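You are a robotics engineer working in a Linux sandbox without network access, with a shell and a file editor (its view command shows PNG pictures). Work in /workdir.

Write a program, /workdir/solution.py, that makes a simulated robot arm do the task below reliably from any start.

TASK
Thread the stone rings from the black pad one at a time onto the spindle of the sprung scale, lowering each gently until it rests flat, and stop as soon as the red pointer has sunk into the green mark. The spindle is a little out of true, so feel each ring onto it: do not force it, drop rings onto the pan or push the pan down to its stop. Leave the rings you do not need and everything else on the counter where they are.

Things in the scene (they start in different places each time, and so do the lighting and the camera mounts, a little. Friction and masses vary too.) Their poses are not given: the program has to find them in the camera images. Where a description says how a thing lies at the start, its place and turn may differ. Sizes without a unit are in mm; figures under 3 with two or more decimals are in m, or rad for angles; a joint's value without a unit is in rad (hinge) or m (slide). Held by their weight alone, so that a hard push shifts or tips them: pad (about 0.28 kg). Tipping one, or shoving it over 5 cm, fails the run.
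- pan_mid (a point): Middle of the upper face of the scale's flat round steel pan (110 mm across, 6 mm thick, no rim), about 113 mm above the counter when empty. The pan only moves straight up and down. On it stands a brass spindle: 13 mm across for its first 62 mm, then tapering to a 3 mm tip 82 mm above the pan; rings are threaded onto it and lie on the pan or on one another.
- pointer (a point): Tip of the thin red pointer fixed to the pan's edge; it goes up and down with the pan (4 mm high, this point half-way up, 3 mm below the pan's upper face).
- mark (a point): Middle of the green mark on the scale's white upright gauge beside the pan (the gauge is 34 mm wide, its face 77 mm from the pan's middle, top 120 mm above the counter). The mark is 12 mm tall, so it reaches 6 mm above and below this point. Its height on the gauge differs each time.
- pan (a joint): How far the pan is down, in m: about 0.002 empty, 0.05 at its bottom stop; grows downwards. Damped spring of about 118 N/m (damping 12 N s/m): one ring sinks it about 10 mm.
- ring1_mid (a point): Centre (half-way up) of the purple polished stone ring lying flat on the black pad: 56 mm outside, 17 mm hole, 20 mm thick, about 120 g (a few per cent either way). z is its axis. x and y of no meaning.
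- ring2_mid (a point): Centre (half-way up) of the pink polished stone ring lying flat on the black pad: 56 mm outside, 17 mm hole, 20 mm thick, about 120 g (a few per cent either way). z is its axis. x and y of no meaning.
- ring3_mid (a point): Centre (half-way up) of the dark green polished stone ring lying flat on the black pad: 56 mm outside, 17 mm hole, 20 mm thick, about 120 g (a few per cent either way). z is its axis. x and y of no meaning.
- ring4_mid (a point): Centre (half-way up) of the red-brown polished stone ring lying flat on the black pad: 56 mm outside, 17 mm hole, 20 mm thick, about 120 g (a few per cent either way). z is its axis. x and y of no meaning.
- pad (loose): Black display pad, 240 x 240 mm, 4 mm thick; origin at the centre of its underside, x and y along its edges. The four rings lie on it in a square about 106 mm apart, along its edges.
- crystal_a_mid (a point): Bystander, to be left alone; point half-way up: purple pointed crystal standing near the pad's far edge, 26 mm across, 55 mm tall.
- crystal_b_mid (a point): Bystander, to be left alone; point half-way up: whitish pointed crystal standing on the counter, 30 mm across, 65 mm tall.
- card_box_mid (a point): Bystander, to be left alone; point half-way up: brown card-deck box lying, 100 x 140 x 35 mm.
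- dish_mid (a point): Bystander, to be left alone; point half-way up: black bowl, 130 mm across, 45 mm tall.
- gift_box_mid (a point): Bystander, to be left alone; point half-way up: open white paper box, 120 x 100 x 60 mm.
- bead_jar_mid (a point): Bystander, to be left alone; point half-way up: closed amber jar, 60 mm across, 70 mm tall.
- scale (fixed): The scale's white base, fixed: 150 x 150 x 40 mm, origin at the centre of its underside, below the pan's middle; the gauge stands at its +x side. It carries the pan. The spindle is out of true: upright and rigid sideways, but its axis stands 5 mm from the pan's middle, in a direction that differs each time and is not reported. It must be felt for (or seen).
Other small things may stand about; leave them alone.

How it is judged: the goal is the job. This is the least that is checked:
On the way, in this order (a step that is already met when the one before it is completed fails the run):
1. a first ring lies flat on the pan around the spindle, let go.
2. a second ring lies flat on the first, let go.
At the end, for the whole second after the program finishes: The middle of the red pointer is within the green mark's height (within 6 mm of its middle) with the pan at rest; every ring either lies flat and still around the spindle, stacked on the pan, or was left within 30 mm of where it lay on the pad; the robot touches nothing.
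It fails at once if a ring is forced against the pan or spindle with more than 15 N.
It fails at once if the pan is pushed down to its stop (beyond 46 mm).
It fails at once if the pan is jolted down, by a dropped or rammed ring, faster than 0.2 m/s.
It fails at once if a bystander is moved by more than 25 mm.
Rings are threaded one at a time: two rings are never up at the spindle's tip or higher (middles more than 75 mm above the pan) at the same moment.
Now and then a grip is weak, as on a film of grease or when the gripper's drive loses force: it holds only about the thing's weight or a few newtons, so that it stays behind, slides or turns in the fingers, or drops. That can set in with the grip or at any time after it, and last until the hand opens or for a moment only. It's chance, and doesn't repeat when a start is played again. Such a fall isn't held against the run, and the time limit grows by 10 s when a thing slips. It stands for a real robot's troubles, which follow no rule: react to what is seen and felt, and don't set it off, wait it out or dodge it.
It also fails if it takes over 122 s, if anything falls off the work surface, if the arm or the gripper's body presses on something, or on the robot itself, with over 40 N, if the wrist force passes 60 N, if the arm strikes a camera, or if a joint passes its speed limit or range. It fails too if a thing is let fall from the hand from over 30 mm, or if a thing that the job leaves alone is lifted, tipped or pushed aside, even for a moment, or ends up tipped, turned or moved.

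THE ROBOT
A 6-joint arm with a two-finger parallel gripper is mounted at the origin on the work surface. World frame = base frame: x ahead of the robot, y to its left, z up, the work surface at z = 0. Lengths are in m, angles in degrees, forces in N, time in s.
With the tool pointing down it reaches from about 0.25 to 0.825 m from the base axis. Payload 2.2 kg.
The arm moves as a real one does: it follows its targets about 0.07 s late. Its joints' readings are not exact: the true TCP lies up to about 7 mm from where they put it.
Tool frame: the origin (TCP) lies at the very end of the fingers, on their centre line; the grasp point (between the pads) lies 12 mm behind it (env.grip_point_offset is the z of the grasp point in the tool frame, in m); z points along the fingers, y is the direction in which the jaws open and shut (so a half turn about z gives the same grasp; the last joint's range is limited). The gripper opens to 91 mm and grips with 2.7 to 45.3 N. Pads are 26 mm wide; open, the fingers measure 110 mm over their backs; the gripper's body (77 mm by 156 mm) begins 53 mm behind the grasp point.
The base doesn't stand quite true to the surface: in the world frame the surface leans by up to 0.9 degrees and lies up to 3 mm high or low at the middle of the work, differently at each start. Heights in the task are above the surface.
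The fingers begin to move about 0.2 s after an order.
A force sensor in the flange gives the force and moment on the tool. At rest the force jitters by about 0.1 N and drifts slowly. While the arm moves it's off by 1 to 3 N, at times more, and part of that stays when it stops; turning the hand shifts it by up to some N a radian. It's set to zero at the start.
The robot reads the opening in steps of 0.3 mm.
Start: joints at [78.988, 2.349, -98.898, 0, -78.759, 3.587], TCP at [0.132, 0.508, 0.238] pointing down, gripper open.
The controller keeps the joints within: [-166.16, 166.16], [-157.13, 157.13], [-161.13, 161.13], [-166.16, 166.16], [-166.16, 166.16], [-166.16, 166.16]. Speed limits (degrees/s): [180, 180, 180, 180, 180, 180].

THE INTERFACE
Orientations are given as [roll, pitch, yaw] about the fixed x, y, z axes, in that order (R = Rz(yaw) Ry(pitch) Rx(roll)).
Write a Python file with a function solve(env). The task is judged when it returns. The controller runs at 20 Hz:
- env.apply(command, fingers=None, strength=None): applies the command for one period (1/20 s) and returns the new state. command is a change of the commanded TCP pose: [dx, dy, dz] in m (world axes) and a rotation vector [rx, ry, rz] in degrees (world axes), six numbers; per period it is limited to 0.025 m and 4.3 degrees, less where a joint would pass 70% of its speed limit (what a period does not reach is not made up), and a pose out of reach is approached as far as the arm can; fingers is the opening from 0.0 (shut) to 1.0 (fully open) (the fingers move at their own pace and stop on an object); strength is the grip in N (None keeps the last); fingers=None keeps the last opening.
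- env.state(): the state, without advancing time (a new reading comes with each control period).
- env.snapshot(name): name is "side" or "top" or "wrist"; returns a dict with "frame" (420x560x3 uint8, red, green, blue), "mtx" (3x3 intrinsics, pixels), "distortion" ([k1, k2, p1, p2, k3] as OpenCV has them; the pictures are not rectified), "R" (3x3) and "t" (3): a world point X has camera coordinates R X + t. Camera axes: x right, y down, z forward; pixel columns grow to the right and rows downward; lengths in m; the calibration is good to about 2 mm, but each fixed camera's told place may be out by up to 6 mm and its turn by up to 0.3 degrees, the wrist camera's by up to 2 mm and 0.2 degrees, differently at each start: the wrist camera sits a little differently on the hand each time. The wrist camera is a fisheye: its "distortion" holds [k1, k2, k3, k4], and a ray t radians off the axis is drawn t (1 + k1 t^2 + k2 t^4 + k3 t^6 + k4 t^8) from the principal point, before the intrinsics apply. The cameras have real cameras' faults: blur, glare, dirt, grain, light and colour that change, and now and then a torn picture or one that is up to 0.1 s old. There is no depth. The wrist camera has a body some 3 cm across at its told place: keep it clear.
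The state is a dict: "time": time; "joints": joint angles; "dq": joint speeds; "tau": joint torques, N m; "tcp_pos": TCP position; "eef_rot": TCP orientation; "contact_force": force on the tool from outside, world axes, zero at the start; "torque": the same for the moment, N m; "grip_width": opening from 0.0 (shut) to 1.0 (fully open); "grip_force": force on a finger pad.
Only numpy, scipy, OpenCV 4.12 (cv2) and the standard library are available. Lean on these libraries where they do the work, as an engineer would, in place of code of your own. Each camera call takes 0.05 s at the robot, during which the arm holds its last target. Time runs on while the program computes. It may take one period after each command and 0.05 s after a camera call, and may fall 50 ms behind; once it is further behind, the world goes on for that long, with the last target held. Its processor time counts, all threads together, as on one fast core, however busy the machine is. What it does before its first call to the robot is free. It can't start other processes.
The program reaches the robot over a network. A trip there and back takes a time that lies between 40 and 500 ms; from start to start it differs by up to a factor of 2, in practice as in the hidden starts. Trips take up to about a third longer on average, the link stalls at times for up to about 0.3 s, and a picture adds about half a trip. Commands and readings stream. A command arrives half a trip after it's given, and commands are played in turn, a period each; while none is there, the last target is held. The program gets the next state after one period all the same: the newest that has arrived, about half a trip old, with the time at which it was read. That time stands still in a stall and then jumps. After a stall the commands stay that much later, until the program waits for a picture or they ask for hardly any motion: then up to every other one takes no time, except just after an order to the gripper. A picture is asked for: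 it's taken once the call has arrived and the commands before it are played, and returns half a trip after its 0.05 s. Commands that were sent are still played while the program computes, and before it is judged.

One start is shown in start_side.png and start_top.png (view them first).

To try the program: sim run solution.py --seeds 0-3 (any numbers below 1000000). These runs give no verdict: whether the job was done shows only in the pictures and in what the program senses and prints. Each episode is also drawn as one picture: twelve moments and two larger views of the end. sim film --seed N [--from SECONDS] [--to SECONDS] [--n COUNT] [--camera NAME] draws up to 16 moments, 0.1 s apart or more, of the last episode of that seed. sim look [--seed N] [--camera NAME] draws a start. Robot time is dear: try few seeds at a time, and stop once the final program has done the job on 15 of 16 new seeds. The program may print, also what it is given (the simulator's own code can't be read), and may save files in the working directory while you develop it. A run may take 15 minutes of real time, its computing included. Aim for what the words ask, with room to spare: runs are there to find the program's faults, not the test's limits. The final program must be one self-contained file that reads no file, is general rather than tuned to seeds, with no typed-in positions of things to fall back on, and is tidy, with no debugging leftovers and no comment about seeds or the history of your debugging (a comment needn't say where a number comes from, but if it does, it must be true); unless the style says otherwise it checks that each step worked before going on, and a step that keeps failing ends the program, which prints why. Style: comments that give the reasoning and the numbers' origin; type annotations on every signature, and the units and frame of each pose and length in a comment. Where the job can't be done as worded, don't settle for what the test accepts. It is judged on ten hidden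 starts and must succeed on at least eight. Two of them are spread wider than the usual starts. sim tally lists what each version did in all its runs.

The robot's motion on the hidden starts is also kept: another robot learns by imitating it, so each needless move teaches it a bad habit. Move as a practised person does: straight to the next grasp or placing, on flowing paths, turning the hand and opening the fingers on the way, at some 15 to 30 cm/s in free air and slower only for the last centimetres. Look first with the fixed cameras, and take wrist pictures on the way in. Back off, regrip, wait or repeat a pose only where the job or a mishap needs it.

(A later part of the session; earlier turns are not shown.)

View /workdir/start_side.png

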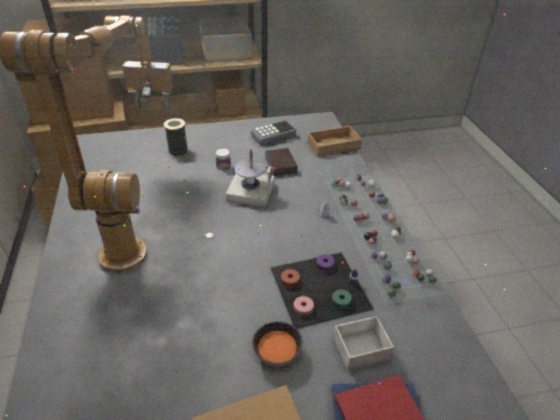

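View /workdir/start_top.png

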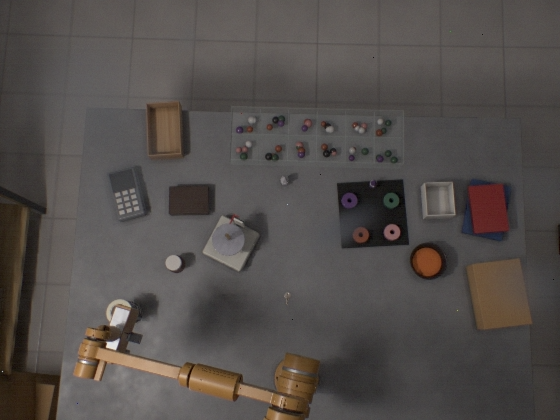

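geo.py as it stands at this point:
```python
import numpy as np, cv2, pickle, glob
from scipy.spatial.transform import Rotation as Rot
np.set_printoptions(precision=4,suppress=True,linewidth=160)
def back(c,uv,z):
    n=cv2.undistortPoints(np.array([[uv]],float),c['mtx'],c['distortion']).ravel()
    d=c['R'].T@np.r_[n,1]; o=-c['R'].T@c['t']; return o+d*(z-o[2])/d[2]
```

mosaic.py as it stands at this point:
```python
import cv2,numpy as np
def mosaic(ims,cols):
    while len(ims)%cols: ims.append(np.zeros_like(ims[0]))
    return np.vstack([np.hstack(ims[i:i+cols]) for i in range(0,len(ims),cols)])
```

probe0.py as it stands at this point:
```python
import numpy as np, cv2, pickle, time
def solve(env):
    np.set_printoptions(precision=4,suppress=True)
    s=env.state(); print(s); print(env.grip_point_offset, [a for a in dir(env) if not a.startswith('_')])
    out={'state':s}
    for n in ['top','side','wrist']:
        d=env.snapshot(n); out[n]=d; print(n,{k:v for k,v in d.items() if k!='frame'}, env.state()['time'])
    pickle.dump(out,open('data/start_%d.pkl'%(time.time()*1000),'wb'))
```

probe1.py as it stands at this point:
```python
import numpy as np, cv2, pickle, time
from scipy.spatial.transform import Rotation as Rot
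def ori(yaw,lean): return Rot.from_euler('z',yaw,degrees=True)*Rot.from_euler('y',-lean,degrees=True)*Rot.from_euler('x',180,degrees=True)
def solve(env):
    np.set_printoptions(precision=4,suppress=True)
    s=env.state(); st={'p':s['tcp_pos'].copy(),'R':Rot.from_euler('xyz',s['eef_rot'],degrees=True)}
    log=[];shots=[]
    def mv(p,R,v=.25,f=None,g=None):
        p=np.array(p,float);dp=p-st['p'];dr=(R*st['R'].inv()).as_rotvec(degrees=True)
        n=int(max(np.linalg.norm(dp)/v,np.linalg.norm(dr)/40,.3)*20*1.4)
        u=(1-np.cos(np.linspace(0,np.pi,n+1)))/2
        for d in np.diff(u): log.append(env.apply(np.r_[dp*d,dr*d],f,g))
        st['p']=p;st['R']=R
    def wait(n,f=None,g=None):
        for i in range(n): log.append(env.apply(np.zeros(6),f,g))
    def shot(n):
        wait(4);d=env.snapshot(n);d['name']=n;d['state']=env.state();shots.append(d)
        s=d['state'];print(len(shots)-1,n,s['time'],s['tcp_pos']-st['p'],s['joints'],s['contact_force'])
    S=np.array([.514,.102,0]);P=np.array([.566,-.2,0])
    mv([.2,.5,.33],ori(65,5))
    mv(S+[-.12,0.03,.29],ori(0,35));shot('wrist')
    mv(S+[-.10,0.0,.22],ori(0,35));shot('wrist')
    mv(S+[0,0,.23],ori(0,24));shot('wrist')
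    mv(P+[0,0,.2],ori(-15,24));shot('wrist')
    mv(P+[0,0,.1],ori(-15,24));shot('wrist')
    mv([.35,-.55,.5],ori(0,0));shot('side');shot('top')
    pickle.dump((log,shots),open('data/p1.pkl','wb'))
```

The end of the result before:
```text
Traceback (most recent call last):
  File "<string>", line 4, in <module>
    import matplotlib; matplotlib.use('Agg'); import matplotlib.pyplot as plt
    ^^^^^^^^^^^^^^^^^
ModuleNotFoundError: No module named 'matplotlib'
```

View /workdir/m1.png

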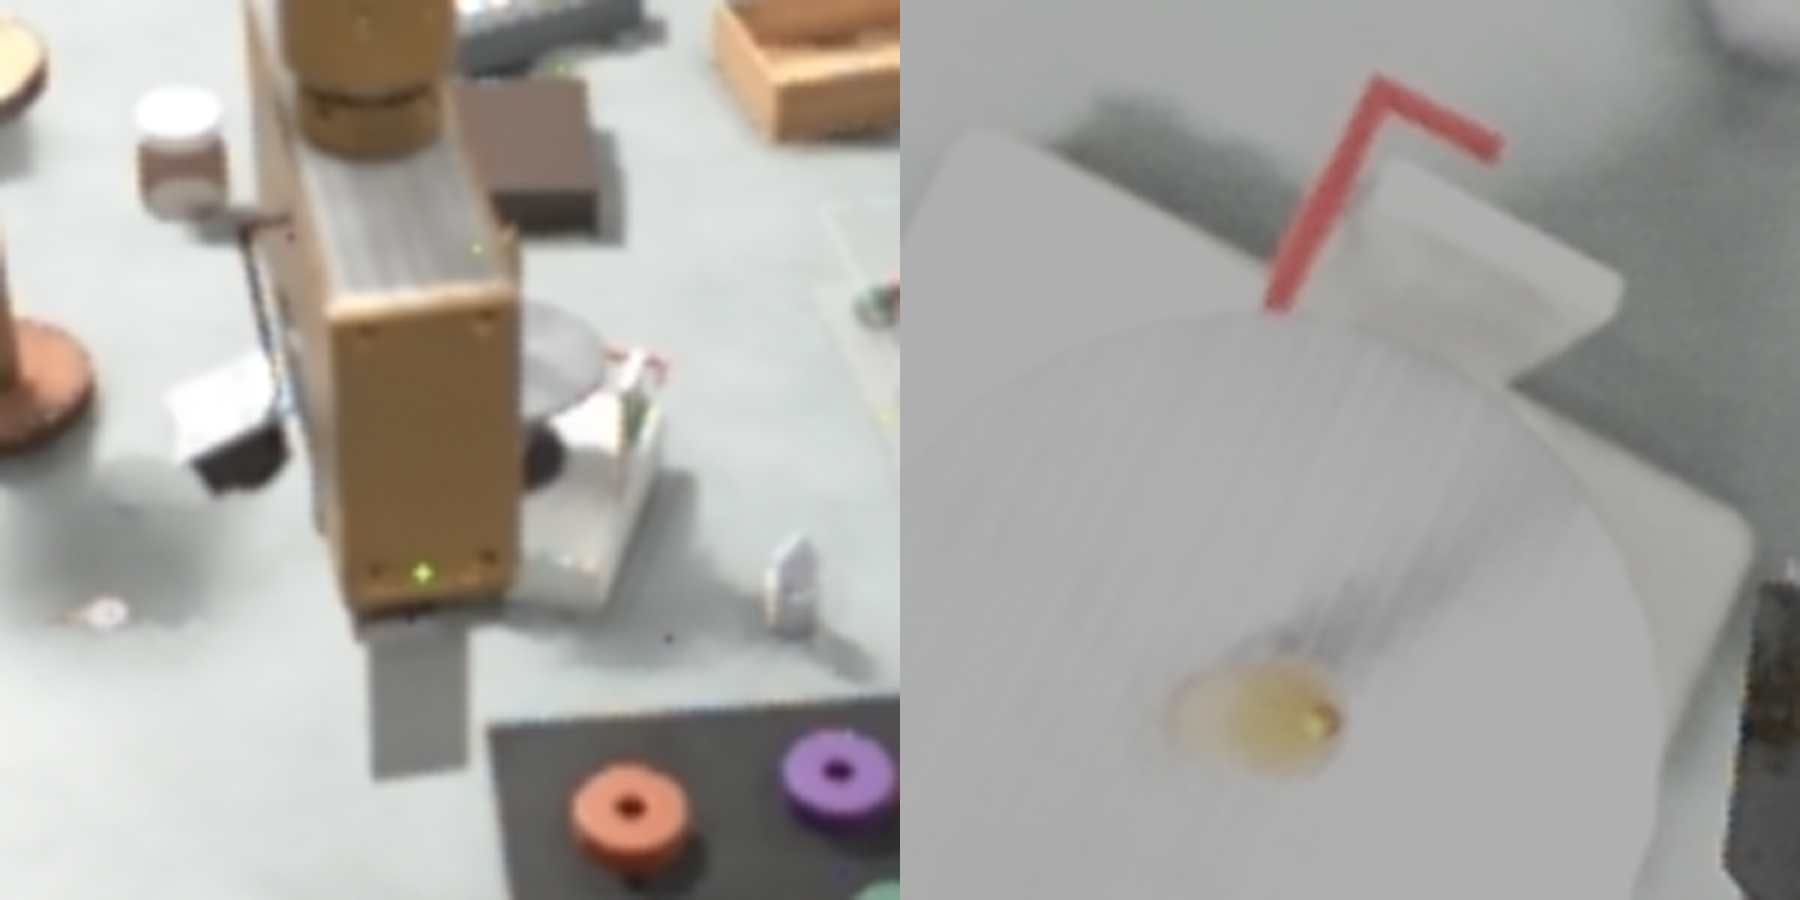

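```bash
cd /workdir; cat >> geo.py <<'E'
def ray(c,uv):
    if len(c['distortion'])==4: n=cv2.fisheye.undistortPoints(np.array([[uv]],float),c['mtx'],np.array(c['distortion'])).ravel()
    else: n=cv2.undistortPoints(np.array([[uv]],float),c['mtx'],c['distortion']).ravel()
    d=c['R'].T@np.r_[n,1]; return -c['R'].T@c['t'],d/np.linalg.norm(d)
def tri(*obs):
    A=np.zeros((3,3));b=np.zeros(3)
    for c,uv in obs:
        o,d=ray(c,uv);P=np.eye(3)-np.outer(d,d);A+=P;b+=P@o
    return np.linalg.solve(A,b)
def onz(c,uv,z):
    o,d=ray(c,uv);return o+d*(z-o[2])/d[2]
def plot(series,fn,W=1500,H=300):
    out=[]
    for t,Y,name in series:
        t=np.array(t);Y=np.array(Y).reshape(len(t),-1);im=np.full((H,W,3),255,np.uint8);lo,hi=Y.min(),Y.max()+1e-9
        X=((t-t[0])/(t[-1]-t[0])*(W-70)+60)
        for k in np.linspace(lo,hi,7):
            y=int(H-15-(k-lo)/(hi-lo)*(H-30));cv2.line(im,(60,y),(W,y),(225,225,225));cv2.putText(im,'%.3g'%k,(0,y+4),0,.4,(0,0,0))
        for k in range(int(t[0])+1,int(t[-1])+1):
            x=int(np.interp(k,t,X));cv2.line(im,(x,0),(x,H),(225,225,225));cv2.putText(im,str(k),(x,H-2),0,.4,(0,0,0))
        for j in range(Y.shape[1]):
            cv2.polylines(im,[np.c_[X,H-15-(Y[:,j]-lo)/(hi-lo)*(H-30)].astype(np.int32)],False,[(0,0,255),(0,160,0),(255,0,0),(0,0,0),(200,0,200),(0,180,220)][j],1,cv2.LINE_AA)
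        cv2.putText(im,name,(70,14),0,.5,(0,0,0));out.append(im)
    cv2.imwrite(fn,np.vstack(out))
E
python3 -c "
from geo import *
log,S=pickle.load(open('data/p1.pkl','rb'))
print('tip',tri((S[1],((1330-840)/1.5,163/1.5)),(S[2],(270+420/6,150+718/6))))
print('corner',tri((S[0],(531/1.5,179/1.5)),(S[1],((1342-840)/1.5,139/1.5)),(S[2],(270+482/6,150+92/6))))
for uv in [(480,92),(595,152),(375,310),(490,155),(722,275)]: print(onz(S[2],(270+uv[0]/6-.5,150+uv[1]/6-.5),.112))
print('ring',tri((S[3],((1219-840)/1.5,(939-630)/1.5)),(S[4],(362/1.5,(1537-1260)/1.5))),onz(S[3],((1273-840)/1.5,(1106-630)/1.5),.024))
t=[s['time'] for s in log]
plot([(t,[s[k] for s in log],k) for k in ['contact_force','torque','tcp_pos']],'m2.png')
"
```

View /workdir/m2.png

```text
tip [0.5147 0.0851 0.2034]
corner [0.5972 0.0613 0.1178]
[0.5995 0.0596 0.112 ]
[0.5913 0.0439 0.112 ]
[0.5692 0.075  0.112 ]
[0.5907 0.0586 0.112 ]
[0.5744 0.0267 0.112 ]
ring [ 0.6331 -0.1785  0.0287] [ 0.5239 -0.1842  0.024 ]
```

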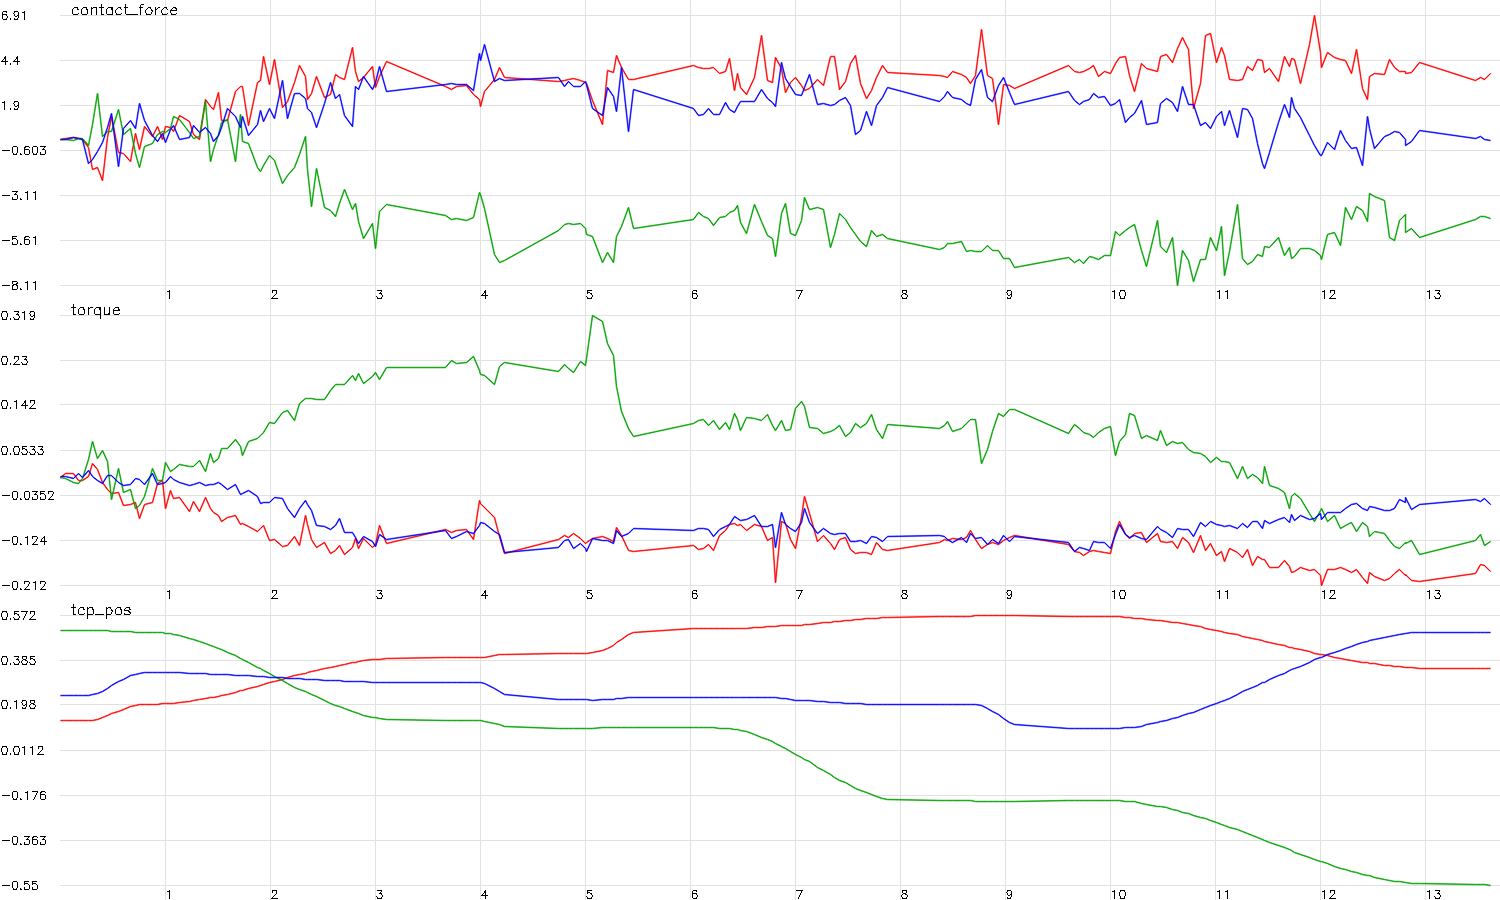

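```bash
cd /workdir; python3 - <<'E'
s=open('probe1.py').read()
s=s[:s.index("    S=np.array")]+'''
    S=np.array([.5147,.0851,0]);a=np.radians(-27);u=np.array([np.cos(a),np.sin(a),0])
    mv([.2,.5,.33],ori(65,5));mv(S+[-.05,0.1,.29],ori(0,0))
    mv(S+u*.13+[0,0,.20],ori(-27,0));shot('wrist')
    mv(S+u*.115+[0,0,.15],ori(-27,-15));shot('wrist')
    mv(S+[0,0,.22],ori(-27,0));shot('wrist')
    mv(S+[0,0,.150],ori(-27,0),v=.03);shot('wrist')
    mv(S+[0,0,.135],ori(-27,0),v=.015);shot('wrist')
    mv(S+[0,0,.124],ori(-27,0),v=.015);shot('wrist')
    mv(S+[0,0,.22],ori(-27,0))
    mv([.5239,-.1842,.22],ori(-27,0))
    mv([.5239,-.1842,.08],ori(-27,0));shot('wrist')
    mv([.5239,-.1842,.014],ori(-27,0),v=.1);shot('wrist');wait(16,0.,20);print(log[-1]);shot('wrist')
    mv([.5239,-.1842,.22],ori(-27,0))
    mv(S+[0,0,.22]+.07*np.array([u[1],-u[0],0]),ori(-27,0));shot('wrist')
    mv(S+[0,0,.22]-.05*u,ori(-27,0));shot('wrist')
    mv(S+[0,0,.22],ori(-27,0));shot('wrist')
    pickle.dump((log,shots),open('data/p2.pkl','wb'))
'''
open('probe2.py','w').write(s)
E
sim run probe2.py --seeds 0; python3 -c "
from geo import *;from mosaic import *
log,shots=pickle.load(open('data/p2.pkl','rb'))
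cv2.imwrite('m1.png',mosaic([cv2.resize(s['frame'][30:370,80:500,::-1],None,fx=1.5,fy=1.5,interpolation=cv2.INTER_CUBIC) for s in shots],3))
t=[s['time'] for s in log]
plot([(t,[s[k] for s in log],k) for k in ['contact_force','torque','tcp_pos','grip_width']],'m2.png')
"
```

View /workdir/m1.png

View /workdir/m2.png

```text
seed 0: ran (28.04 s)
  peaks (forces smoothed over 0.04 s; joint_speed as a share of its limit): {'wrist_N': 3.49, 'joint_speed': 0.31}
  printed:
    0 wrist 4.775 [ 0.0001 -0.0003  0.0002] [  5.3487  18.8075 -84.4489  -0.0489 -76.7491  32.4218] [ 3.2871 -7.346   0.0637]
    1 wrist 6.0083 [ 0.0002  0.0009 -0.0001] [  2.6043  29.0663 -77.2432   7.3079 -86.7983  28.3353] [ 3.7344 -6.6506 -1.4599]
    2 wrist 7.4 [ 0.0007 -0.0001  0.0031] [  12.9662    2.2484 -100.7421   -0.0006  -76.7469   40.0547] [ 3.9764 -7.3525  0.3067]
    3 wrist 11.3083 [0.0001 0.0004 0.0008] [  13.0717    5.5087 -105.6875   -0.0612  -68.7372   40.0908] [ 3.5648 -7.0663 -0.206 ]
    4 wrist 13.3417 [0.0002 0.0002 0.0008] [  13.0719    6.3669 -106.5488   -0.1103  -67.019    40.0908] [ 3.968  -7.3553  0.2722]
    5 wrist 14.975 [0.0001 0.0003 0.0008] [  13.0715    7.0409 -107.1421   -0.086   -65.7557   40.1128] [ 3.4945 -7.2043 -0.2439]
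    6 wrist 18.3667 [ 0.0008 -0.      0.0012] [ -15.9671   14.6237 -103.73      0.0104  -61.5504   11.0665] [ 3.6601 -7.9326  0.2527]
    7 wrist 19.975 [-0.0001  0.0006  0.0002] [ -15.9279   19.9008 -105.7971    0.0099  -54.2641   11.0663] [ 3.8289 -7.0818  0.3567]
    {'time': 20.7417, 'joints': array([ -15.9145,   19.9016, -105.7969,    0.0095,  -54.2636,   11.0663]), 'dq': array([ 0.0106, -0.2078,  0.0835,  0.0702,  0.109 , -0.1854]), 'tau': array([  3.3368, -21.7135,   5.8694,  -1.6904,   1.0557,   0.257 ]), 'tcp_pos': array([ 0.5238, -0.1835,  0.0142]), 'eef_rot': array([-179.9851,   -0.0357,  -26.9864]), 'contact_force': array([ 3.8357, -6.7672,  0.2981]), 'torque': array([-0.2613, -0.1425, -0.0576]), 'grip_force': 0.0, 'grip_width': 0.7474375821287779}
    8 wrist 21.4333 [-0.0001  0.0007  0.0002] [ -15.9143   19.9016 -105.7979   -0.0039  -54.2635   11.0659] [ 3.7126 -6.7433 -0.2126]
    9 wrist 24.4167 [-0.      0.0013  0.0016] [   6.7736   -3.2944 -106.4158   -0.0479  -76.7799   33.6837] [ 4.0316 -7.8882 -0.8468]
    10 wrist 25.525 [-0.0012 -0.0006 -0.0003] [  16.8389   -3.4683 -106.8058   -0.0819  -76.7233   43.9141] [ 3.8402 -7.5858 -1.3199]
    11 wrist 26.6167 [0.001  0.0001 0.0002] [  13.0229    2.5454 -100.7685   -0.0819  -76.6278   40.0882] [ 3.1392 -7.4471 -1.2731]
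seed 0 drawn, picture: /workdir/pics/film_4_0.png
1 run
```

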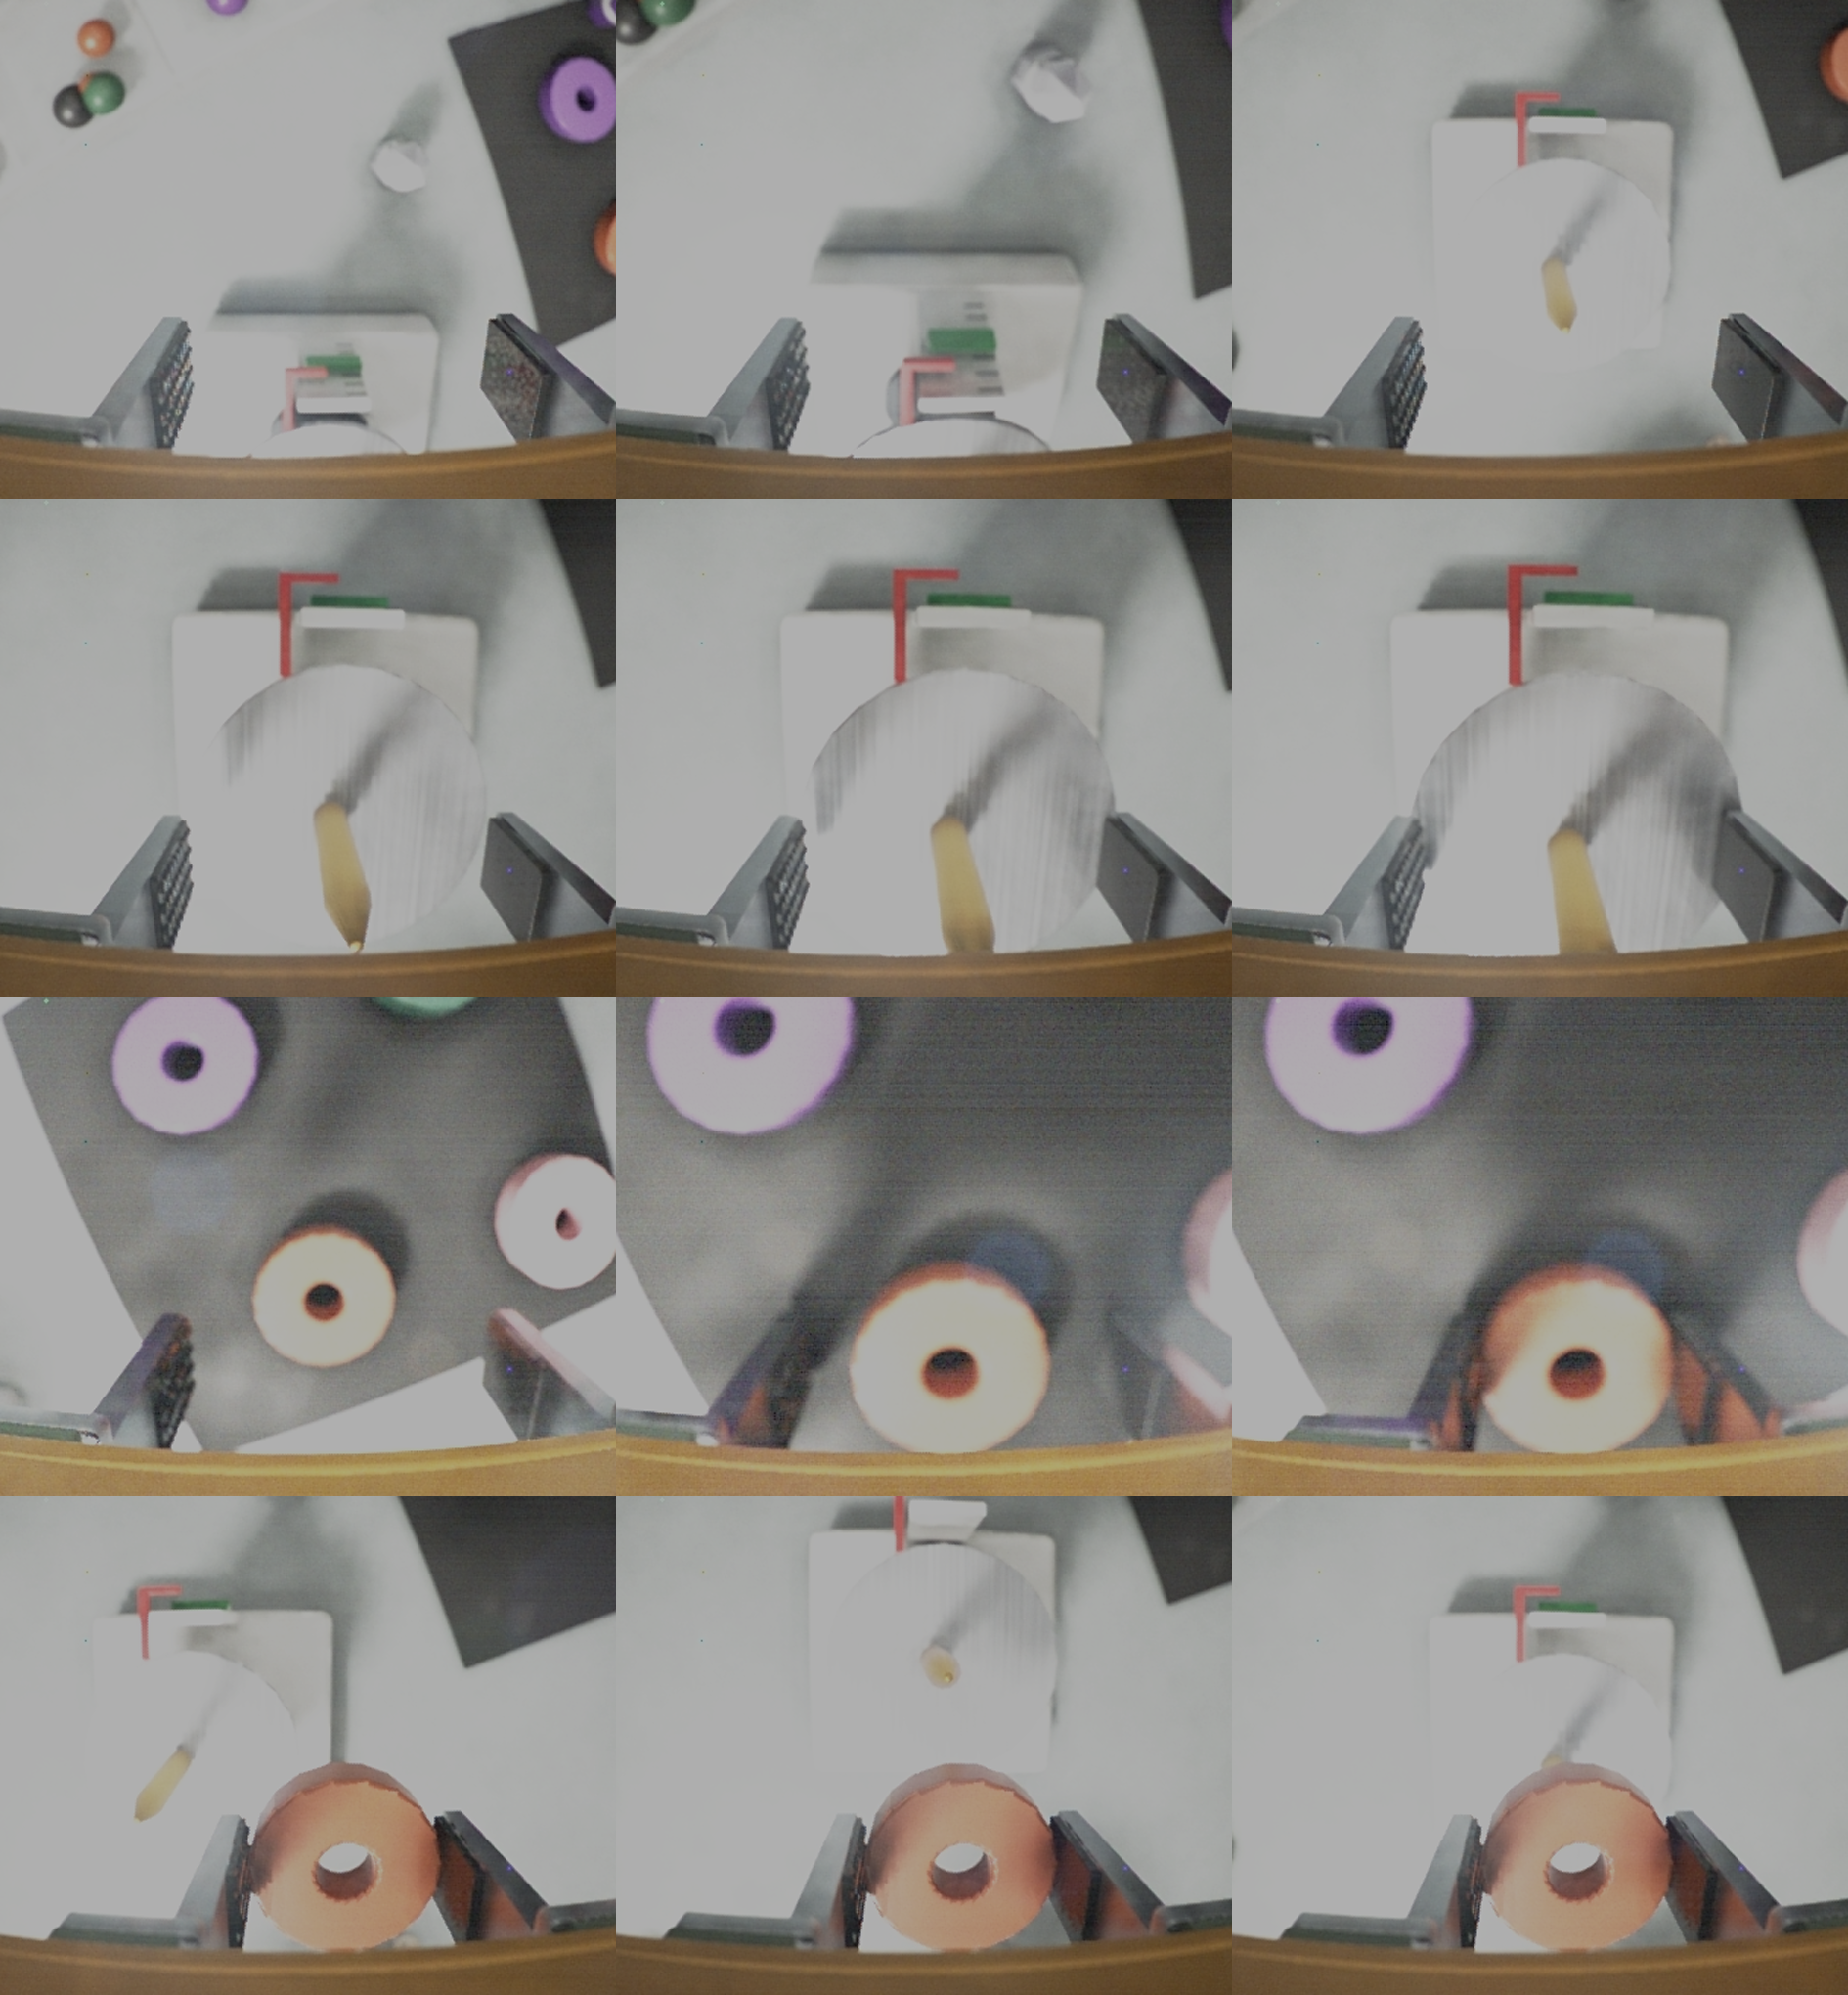

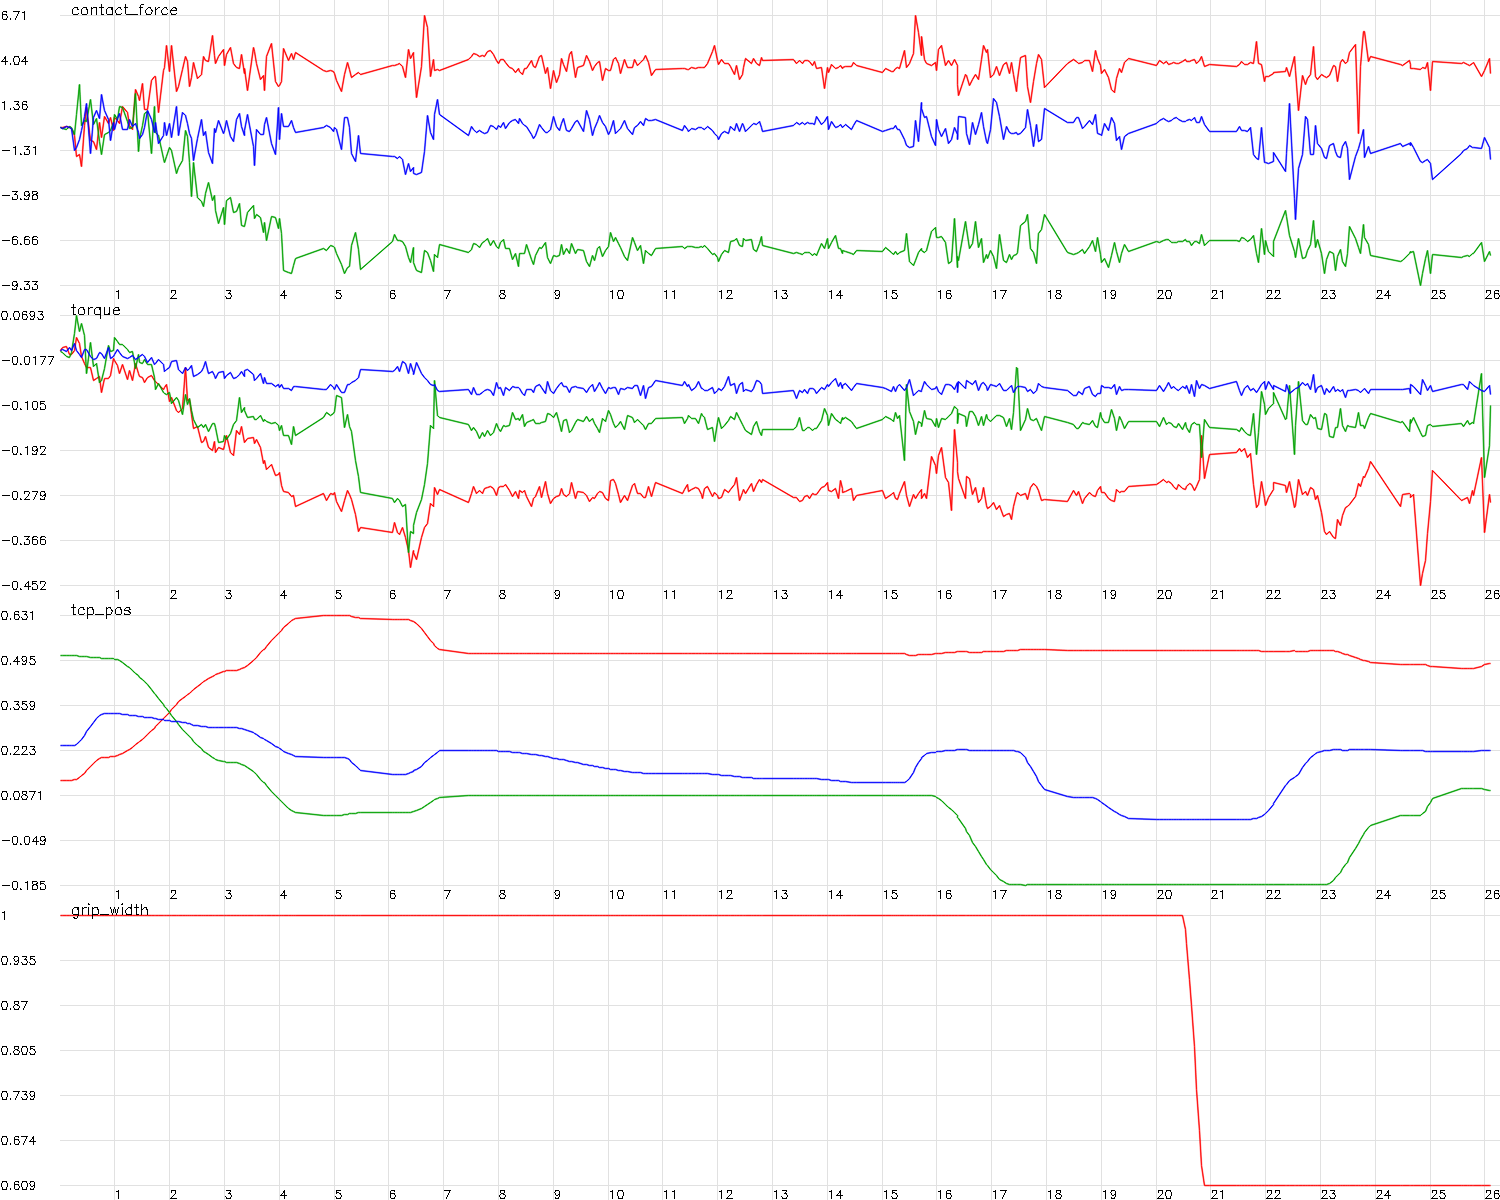

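```bash
cd /workdir; python3 -c "
from geo import *;from mosaic import *
log,S=pickle.load(open('data/p2.pkl','rb'))
def z(i,x,y,w=120): 
    im=cv2.resize(S[i]['frame'][y:y+w,x:x+w,::-1],(600,600),interpolation=cv2.INTER_CUBIC); im=cv2.convertScaleAbs(im,alpha=1.4);cv2.putText(im,f'{i} {x},{y} x{600/w}',(5,20),0,.6,(255,0,0),2);return im
cv2.imwrite('m1.png',mosaic([z(0,250,230),z(1,250,220),z(2,250,80),z(3,250,60),z(5,250,60),z(9,140,70),z(9,235,195,150),z(9,150,160),z(3,250,220)],3))
"
```

View /workdir/m1.png

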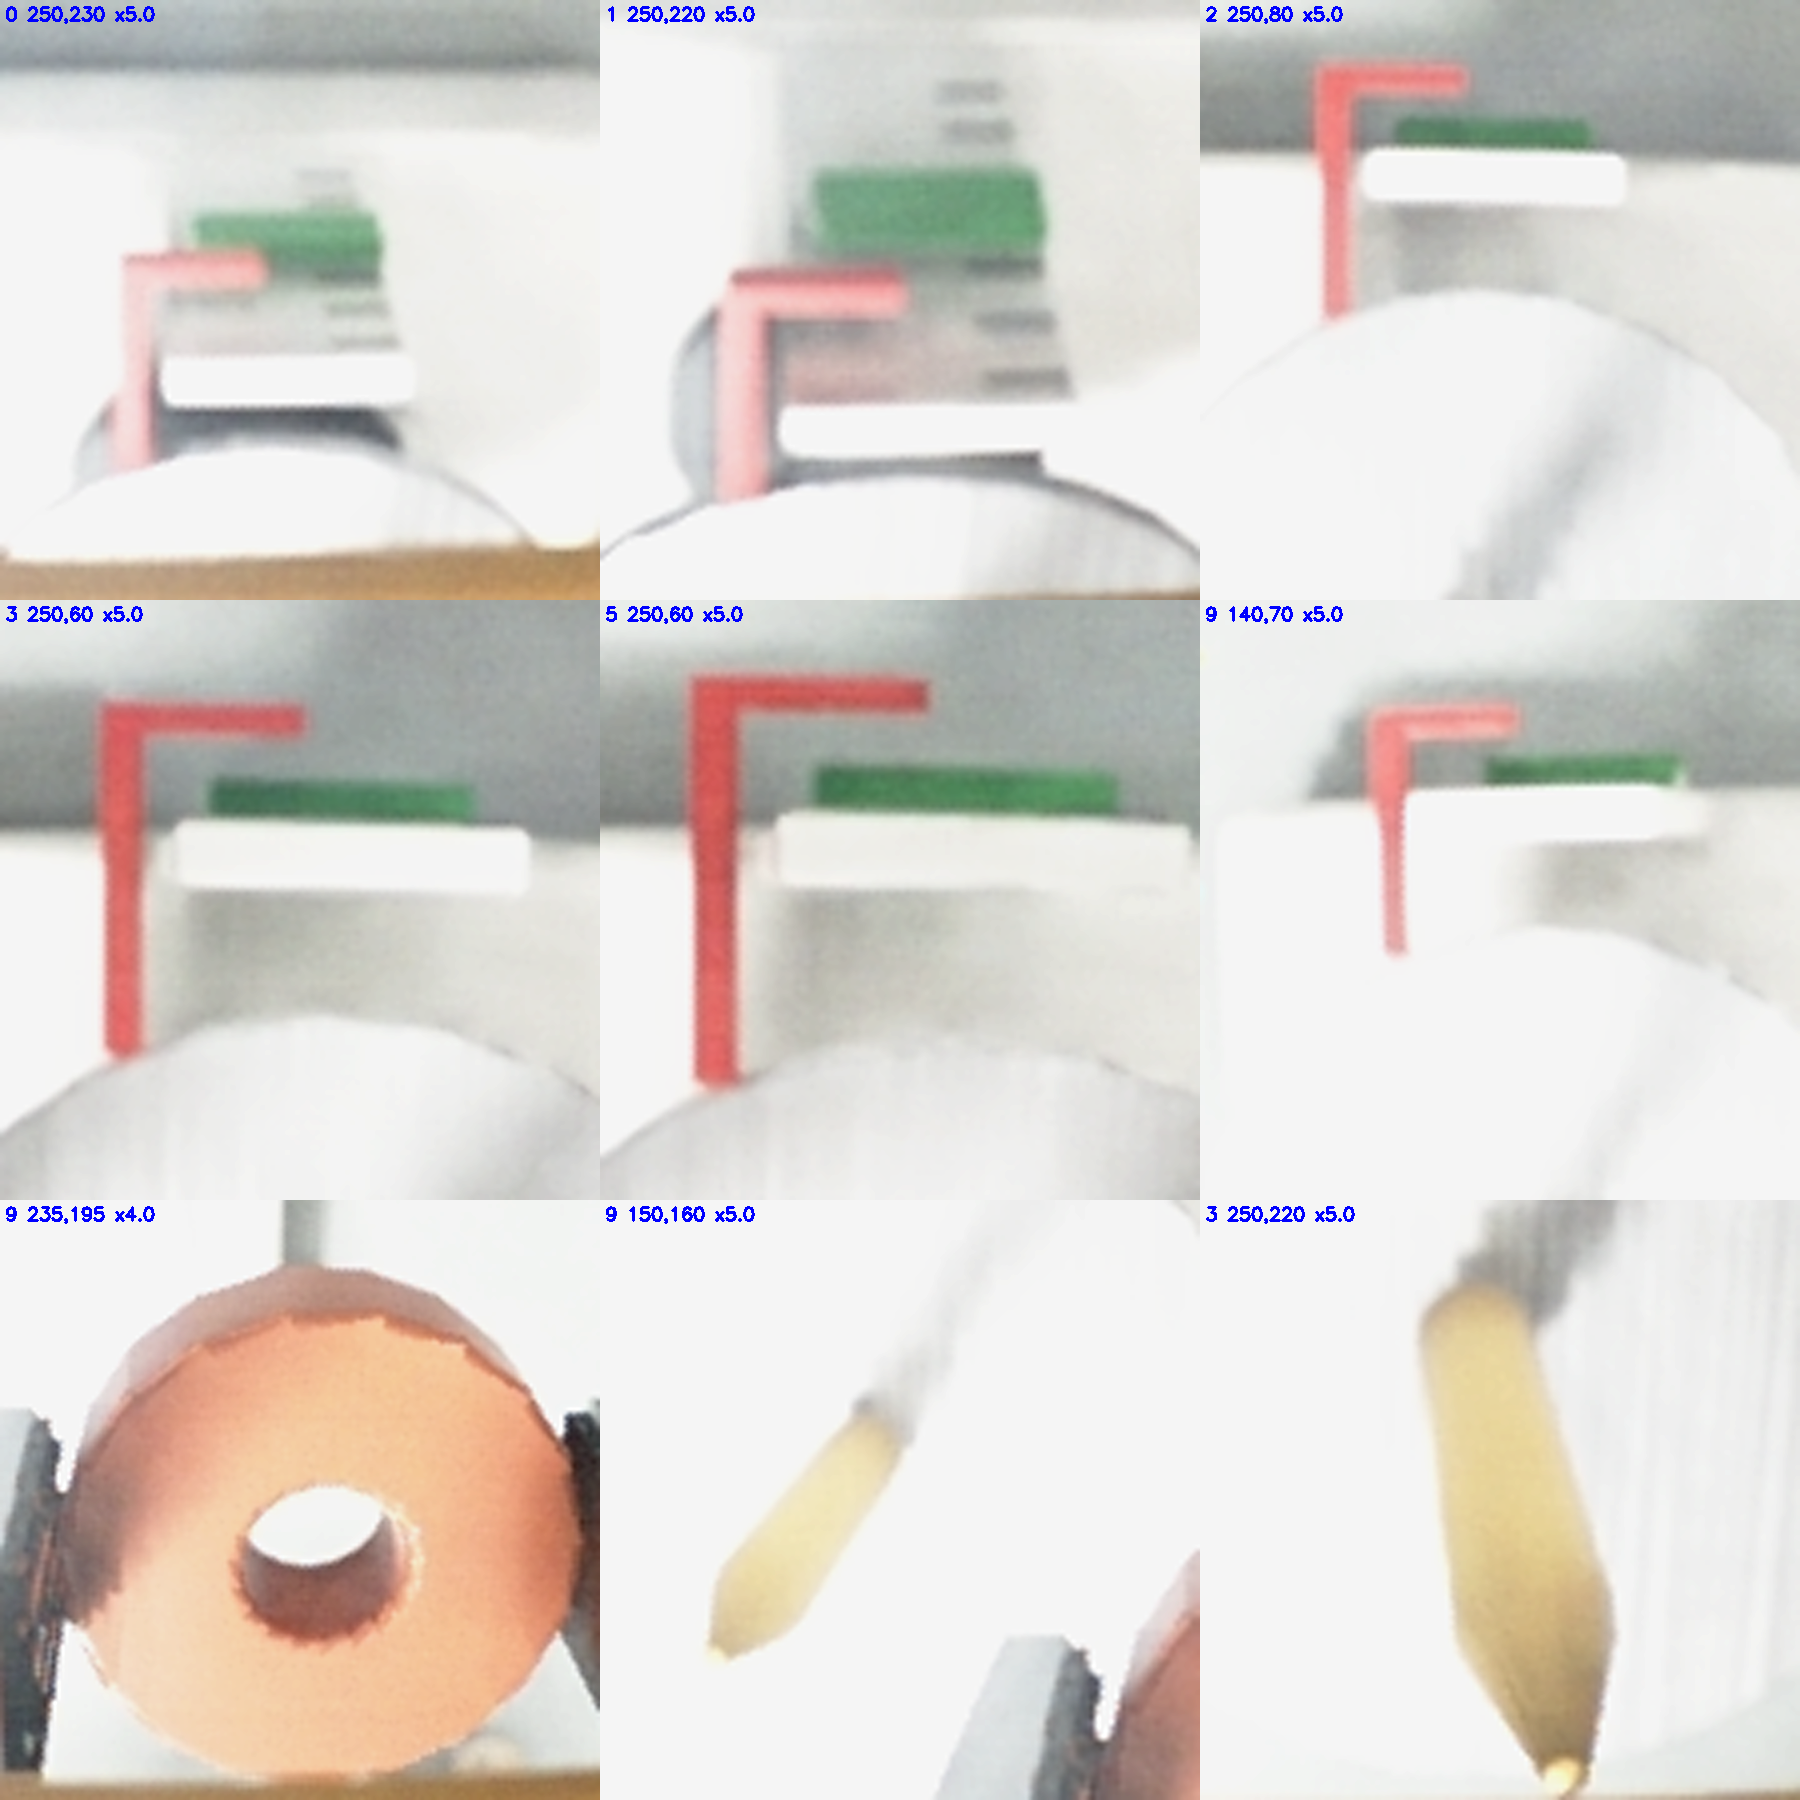

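```bash
cd /workdir; cat > probe0.py <<'E'
import pickle
def solve(env):
    out={n:env.snapshot(n) for n in ['top','side']}
    k='%05d'%(abs(out['top']['t'][0]*1e7)%1e5); print(k)
    pickle.dump(out,open('data/fix_%s.pkl'%k,'wb'))
E
sim run probe0.py --seeds 0-13 | grep -A2 '^seed' | grep -v -e peaks -e printed -e '--' | tr '\n' ' '; ls data/fix*
python3 -c "
from geo import *
log,S=pickle.load(open('data/p2.pkl','rb'))
O={0:(250,230,0,0),1:(250,220,600,0),2:(250,80,1200,0),3:(250,60,0,600),5:(250,60,600,600),9:(140,70,1200,600)}
def U(i,x,y): o=O[i];return (S[i],(o[0]+(x-o[2])/5-.5,o[1]+(y-o[3])/5-.5))
a=np.radians(-27);R=Rot.from_euler('z',a).as_matrix();P=np.array([.5147,.0851,0])
def L(X): return (R.T@(X-P)*1000).round(1)
print('corner',L(tri(U(0,142,270),U(2,1335,80),U(3,122,720),U(9,1388,720))))
print('arm root',L(tri(U(0,135,465),U(2,1337,318),U(3,124,1058),U(9,1395,952))))
for i,pts in {2:[(1316,66),(1468,80),(1337,318),(1395,120),(1590,125),(1362,150),(1628,158),(1490,292)],3:[(100,705),(304,722),(124,1058),(208,778),(474,786),(174,822),(530,830),(320,1016)],5:[(692,678),(928,697),(717,1088),(813,768),(1117,776),(778,815),(1190,826),(950,1040)]}.items():
    print(i,[tuple(L(onz(*U(i,*p),z))[:2].tolist()) for p,z in zip(pts,[.119,.119,.119,.097,.097,.127,.127,.12])])
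print('mark',L(tri(U(0,290,240),U(1,930,210),U(3,341,800),U(9,1585,773))))
for s in log:
    if 5.2<s['time']<7.9 or 23.4<s['time']<26.7: print(round(s['time'],2),s['tcp_pos']*1000,s['eef_rot'])
"
```

```text
seed 0: ran (2.2 s) seed 1: ran (2.0 s) seed 2: ran (2.02 s) seed 3: ran (2.34 s) seed 4: ran (2.02 s) seed 5: ran (2.18 s) seed 6: ran (2.02 s) seed 7: ran (2.23 s) seed 8: ran (2.13 s) seed 9: ran (2.13 s) seed 10: ran (1.97 s) seed 11: ran (2.08 s) seed 12: ran (2.38 s) seed 13: ran (2.22 s) data/fix_12209.pkl
data/fix_19417.pkl
data/fix_23218.pkl
data/fix_33596.pkl
data/fix_36604.pkl
data/fix_41380.pkl
data/fix_52138.pkl
data/fix_53209.pkl
data/fix_54089.pkl
data/fix_64854.pkl
data/fix_71913.pkl
data/fix_72725.pkl
data/fix_85955.pkl
data/fix_96349.pkl
corner [ 84.3  15.3 120.4]
arm root [ 50.8  15.5 118.6]
2 [(86.1, 18.2), (84.2, -2.8), (50.6, 15.4), (79.4, 6.9), (79.0, -22.7), (74.0, 11.9), (73.4, -24.1), (54.4, -5.9)]
3 [(85.4, 18.3), (83.9, -1.9), (49.9, 16.0), (79.4, 6.9), (79.2, -22.9), (73.3, 11.1), (73.3, -23.1), (54.3, -3.5)]
5 [(85.3, 18.1), (83.8, -1.9), (49.8, 16.0), (79.0, 7.1), (78.9, -22.8), (73.0, 11.0), (73.0, -22.9), (54.2, -3.9)]
mark [77.2 -8.4 94.9]
5.24 [629.7177  29.2817 196.886 ] [-179.7358    1.6272  -26.8993]
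5.28 [628.7186  30.1753 193.3477] [-179.7161    2.7809  -26.8747]
5.33 [627.062   31.2951 186.3233] [-179.7115    4.8429  -26.8666]
5.39 [624.4928  32.5742 175.32  ] [-179.7423    7.9296  -26.8924]
5.44 [622.6286  33.3742 167.07  ] [-179.7726   10.1819  -26.9274]
5.48 [621.2561  33.9057 160.8481] [-179.8012   11.8374  -26.9621]
6.06 [617.2926  33.571  149.8931] [179.974   14.9551 -26.9975]
6.1 [617.2742  33.4544 149.9117] [179.9726  14.9589 -27.006 ]
6.15 [617.2531  33.3534 149.9158] [179.9703  14.9634 -27.0129]
6.2 [617.2267  33.2917 149.91  ] [179.9679  14.9689 -27.017 ]
6.25 [617.2129  33.2557 149.9167] [179.967   14.9712 -27.0193]
6.31 [617.2183  33.2432 150.2246] [179.9805  14.9487 -27.0164]
6.36 [617.2712  33.2364 152.6974] [-179.9097   14.7593  -26.9892]
6.4 [615.8851  33.9034 155.6396] [-179.7743   14.4286  -27.0895]
6.45 [612.0895  36.1201 159.314 ] [-179.6213   13.7072  -27.2028]
6.46 [611.1588  36.549  160.0024] [-179.6171   13.5622  -27.2179]
6.51 [604.2659  39.6566 164.7762] [-179.6459   12.5514  -27.277 ]
6.59 [590.3209  46.6639 174.6926] [-179.6522   10.5849  -27.2909]
6.66 [577.1608  53.5315 183.8852] [-179.6573    8.6454  -27.3237]
6.71 [566.2202  59.1904 191.4981] [-179.6598    7.1006  -27.3122]
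6.76 [555.3633  64.8576 199.1911] [-179.6438    5.5507  -27.2889]
6.81 [545.117   70.2237 206.5189] [-179.6193    4.0744  -27.2575]
6.84 [538.8422  73.5081 211.0061] [-179.6002    3.1797  -27.2142]
6.89 [531.2505  77.501  216.5655] [-179.5625    2.081   -27.1841]
6.93 [525.9689  80.3489 220.3437] [-179.5436    1.2774  -27.1773]
7.45 [515.2528  85.0881 222.4999] [-179.8744   -0.1671  -27.0681]
7.5 [515.1047  85.1997 222.0222] [-179.91     -0.1394  -27.049 ]
7.55 [514.9999  85.293  221.6579] [-179.937    -0.1189  -27.0335]
7.6 [514.9349  85.3724 221.4159] [-179.9552   -0.1072  -27.021 ]
7.65 [514.8913  85.4365 221.2461] [-179.9683   -0.0996  -27.0113]
7.7 [514.8601  85.4739 221.1268] [-179.978    -0.0947  -27.0045]
7.75 [514.8432  85.5063 221.0293] [-179.984    -0.0923  -26.9996]
7.8 [514.8414  85.5215 220.9152] [-179.9875   -0.0922  -26.9968]
7.86 [514.8401  85.5305 220.7142] [-179.9896   -0.0931  -26.995 ]
23.41 [ 514.9935 -135.0708  222.9768] [179.9842  -0.1174 -27.0731]
23.46 [ 512.3288 -122.451   223.0203] [179.9768  -0.0874 -27.0601]
23.48 [ 510.9663 -115.8421  223.0667] [179.9755  -0.0777 -27.0557]
23.53 [ 508.1703 -102.1743  223.1496] [179.9723  -0.0645 -27.0404]
23.63 [502.4545 -73.8975 223.2753] [179.973   -0.0585 -27.0073]
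23.68 [499.6525 -59.8007 223.3233] [179.9779  -0.0649 -26.9877]
23.73 [496.9391 -46.0747 223.3563] [179.9839  -0.0737 -26.9653]
23.78 [494.3662 -32.978  223.3865] [179.9921  -0.085  -26.9429]
23.81 [493.1488 -26.7345 223.3998] [179.9963  -0.0917 -26.9322]
23.88 [490.1543 -11.3674 223.4237] [-179.9912   -0.1067  -26.8982]
23.91 [488.8193  -4.503  223.4271] [-179.9856   -0.113   -26.8846]
24.47 [482.9257  24.0416 221.5392] [-179.9822   -0.1121  -26.8986]
24.5 [482.9289  24.0364 221.4957] [-179.9806   -0.1142  -26.8994]
24.5 [482.9289  24.0364 221.4957] [-179.9806   -0.1142  -26.8994]
24.62 [482.944   24.0448 221.382 ] [-179.9763   -0.1202  -26.8988]
24.64 [482.9481  24.0484 221.3787] [-179.9754   -0.1215  -26.8985]
24.65 [482.9472  24.0445 221.3682] [-179.9758   -0.1215  -26.8987]
24.7 [482.9537  24.0448 221.3443] [-179.9741   -0.1231  -26.8992]
24.82 [482.6796  25.1065 221.0381] [-179.9947   -0.1023  -27.222 ]
24.87 [481.8009  30.6262 220.389 ] [179.9549  -0.0487 -27.4164]
24.91 [480.5648  38.653  219.9281] [179.9101  -0.0184 -27.4896]
24.96 [478.6533  51.5036 219.6768] [179.8958  -0.     -27.5014]
25.0 [476.8794  63.6429 219.655 ] [179.8981  -0.0007 -27.4585]
25.04 [475.0733  75.8828 219.6912] [179.9043  -0.0069 -27.3847]
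25.57 [468.9764 107.1919 219.6754] [179.9006  -0.0112 -27.0567]
25.62 [468.971  107.1986 219.6707] [179.9005  -0.0105 -27.056 ]
25.68 [468.9763 107.1979 219.6728] [179.9006  -0.011  -27.0564]
25.73 [468.9739 107.1932 219.6749] [179.9003  -0.0112 -27.0564]
25.77 [468.9806 107.197  219.6833] [179.9014  -0.0118 -27.0565]
25.78 [468.9738 107.1924 219.6741] [179.9001  -0.0109 -27.0565]
25.78 [468.9738 107.1924 219.6741] [179.9001  -0.0109 -27.0565]
25.78 [468.9738 107.1924 219.6741] [179.9001  -0.0109 -27.0565]
25.94 [475.3022 106.1894 220.8496] [179.9701  -0.0789 -26.8475]
25.99 [481.4632 103.5853 221.0393] [179.9937  -0.1162 -26.8922]
26.07 [484.9325 102.0365 220.5508] [179.9874  -0.1054 -26.997 ]
26.09 [484.8985 101.9477 220.4789] [179.9806  -0.0958 -26.9959]
```

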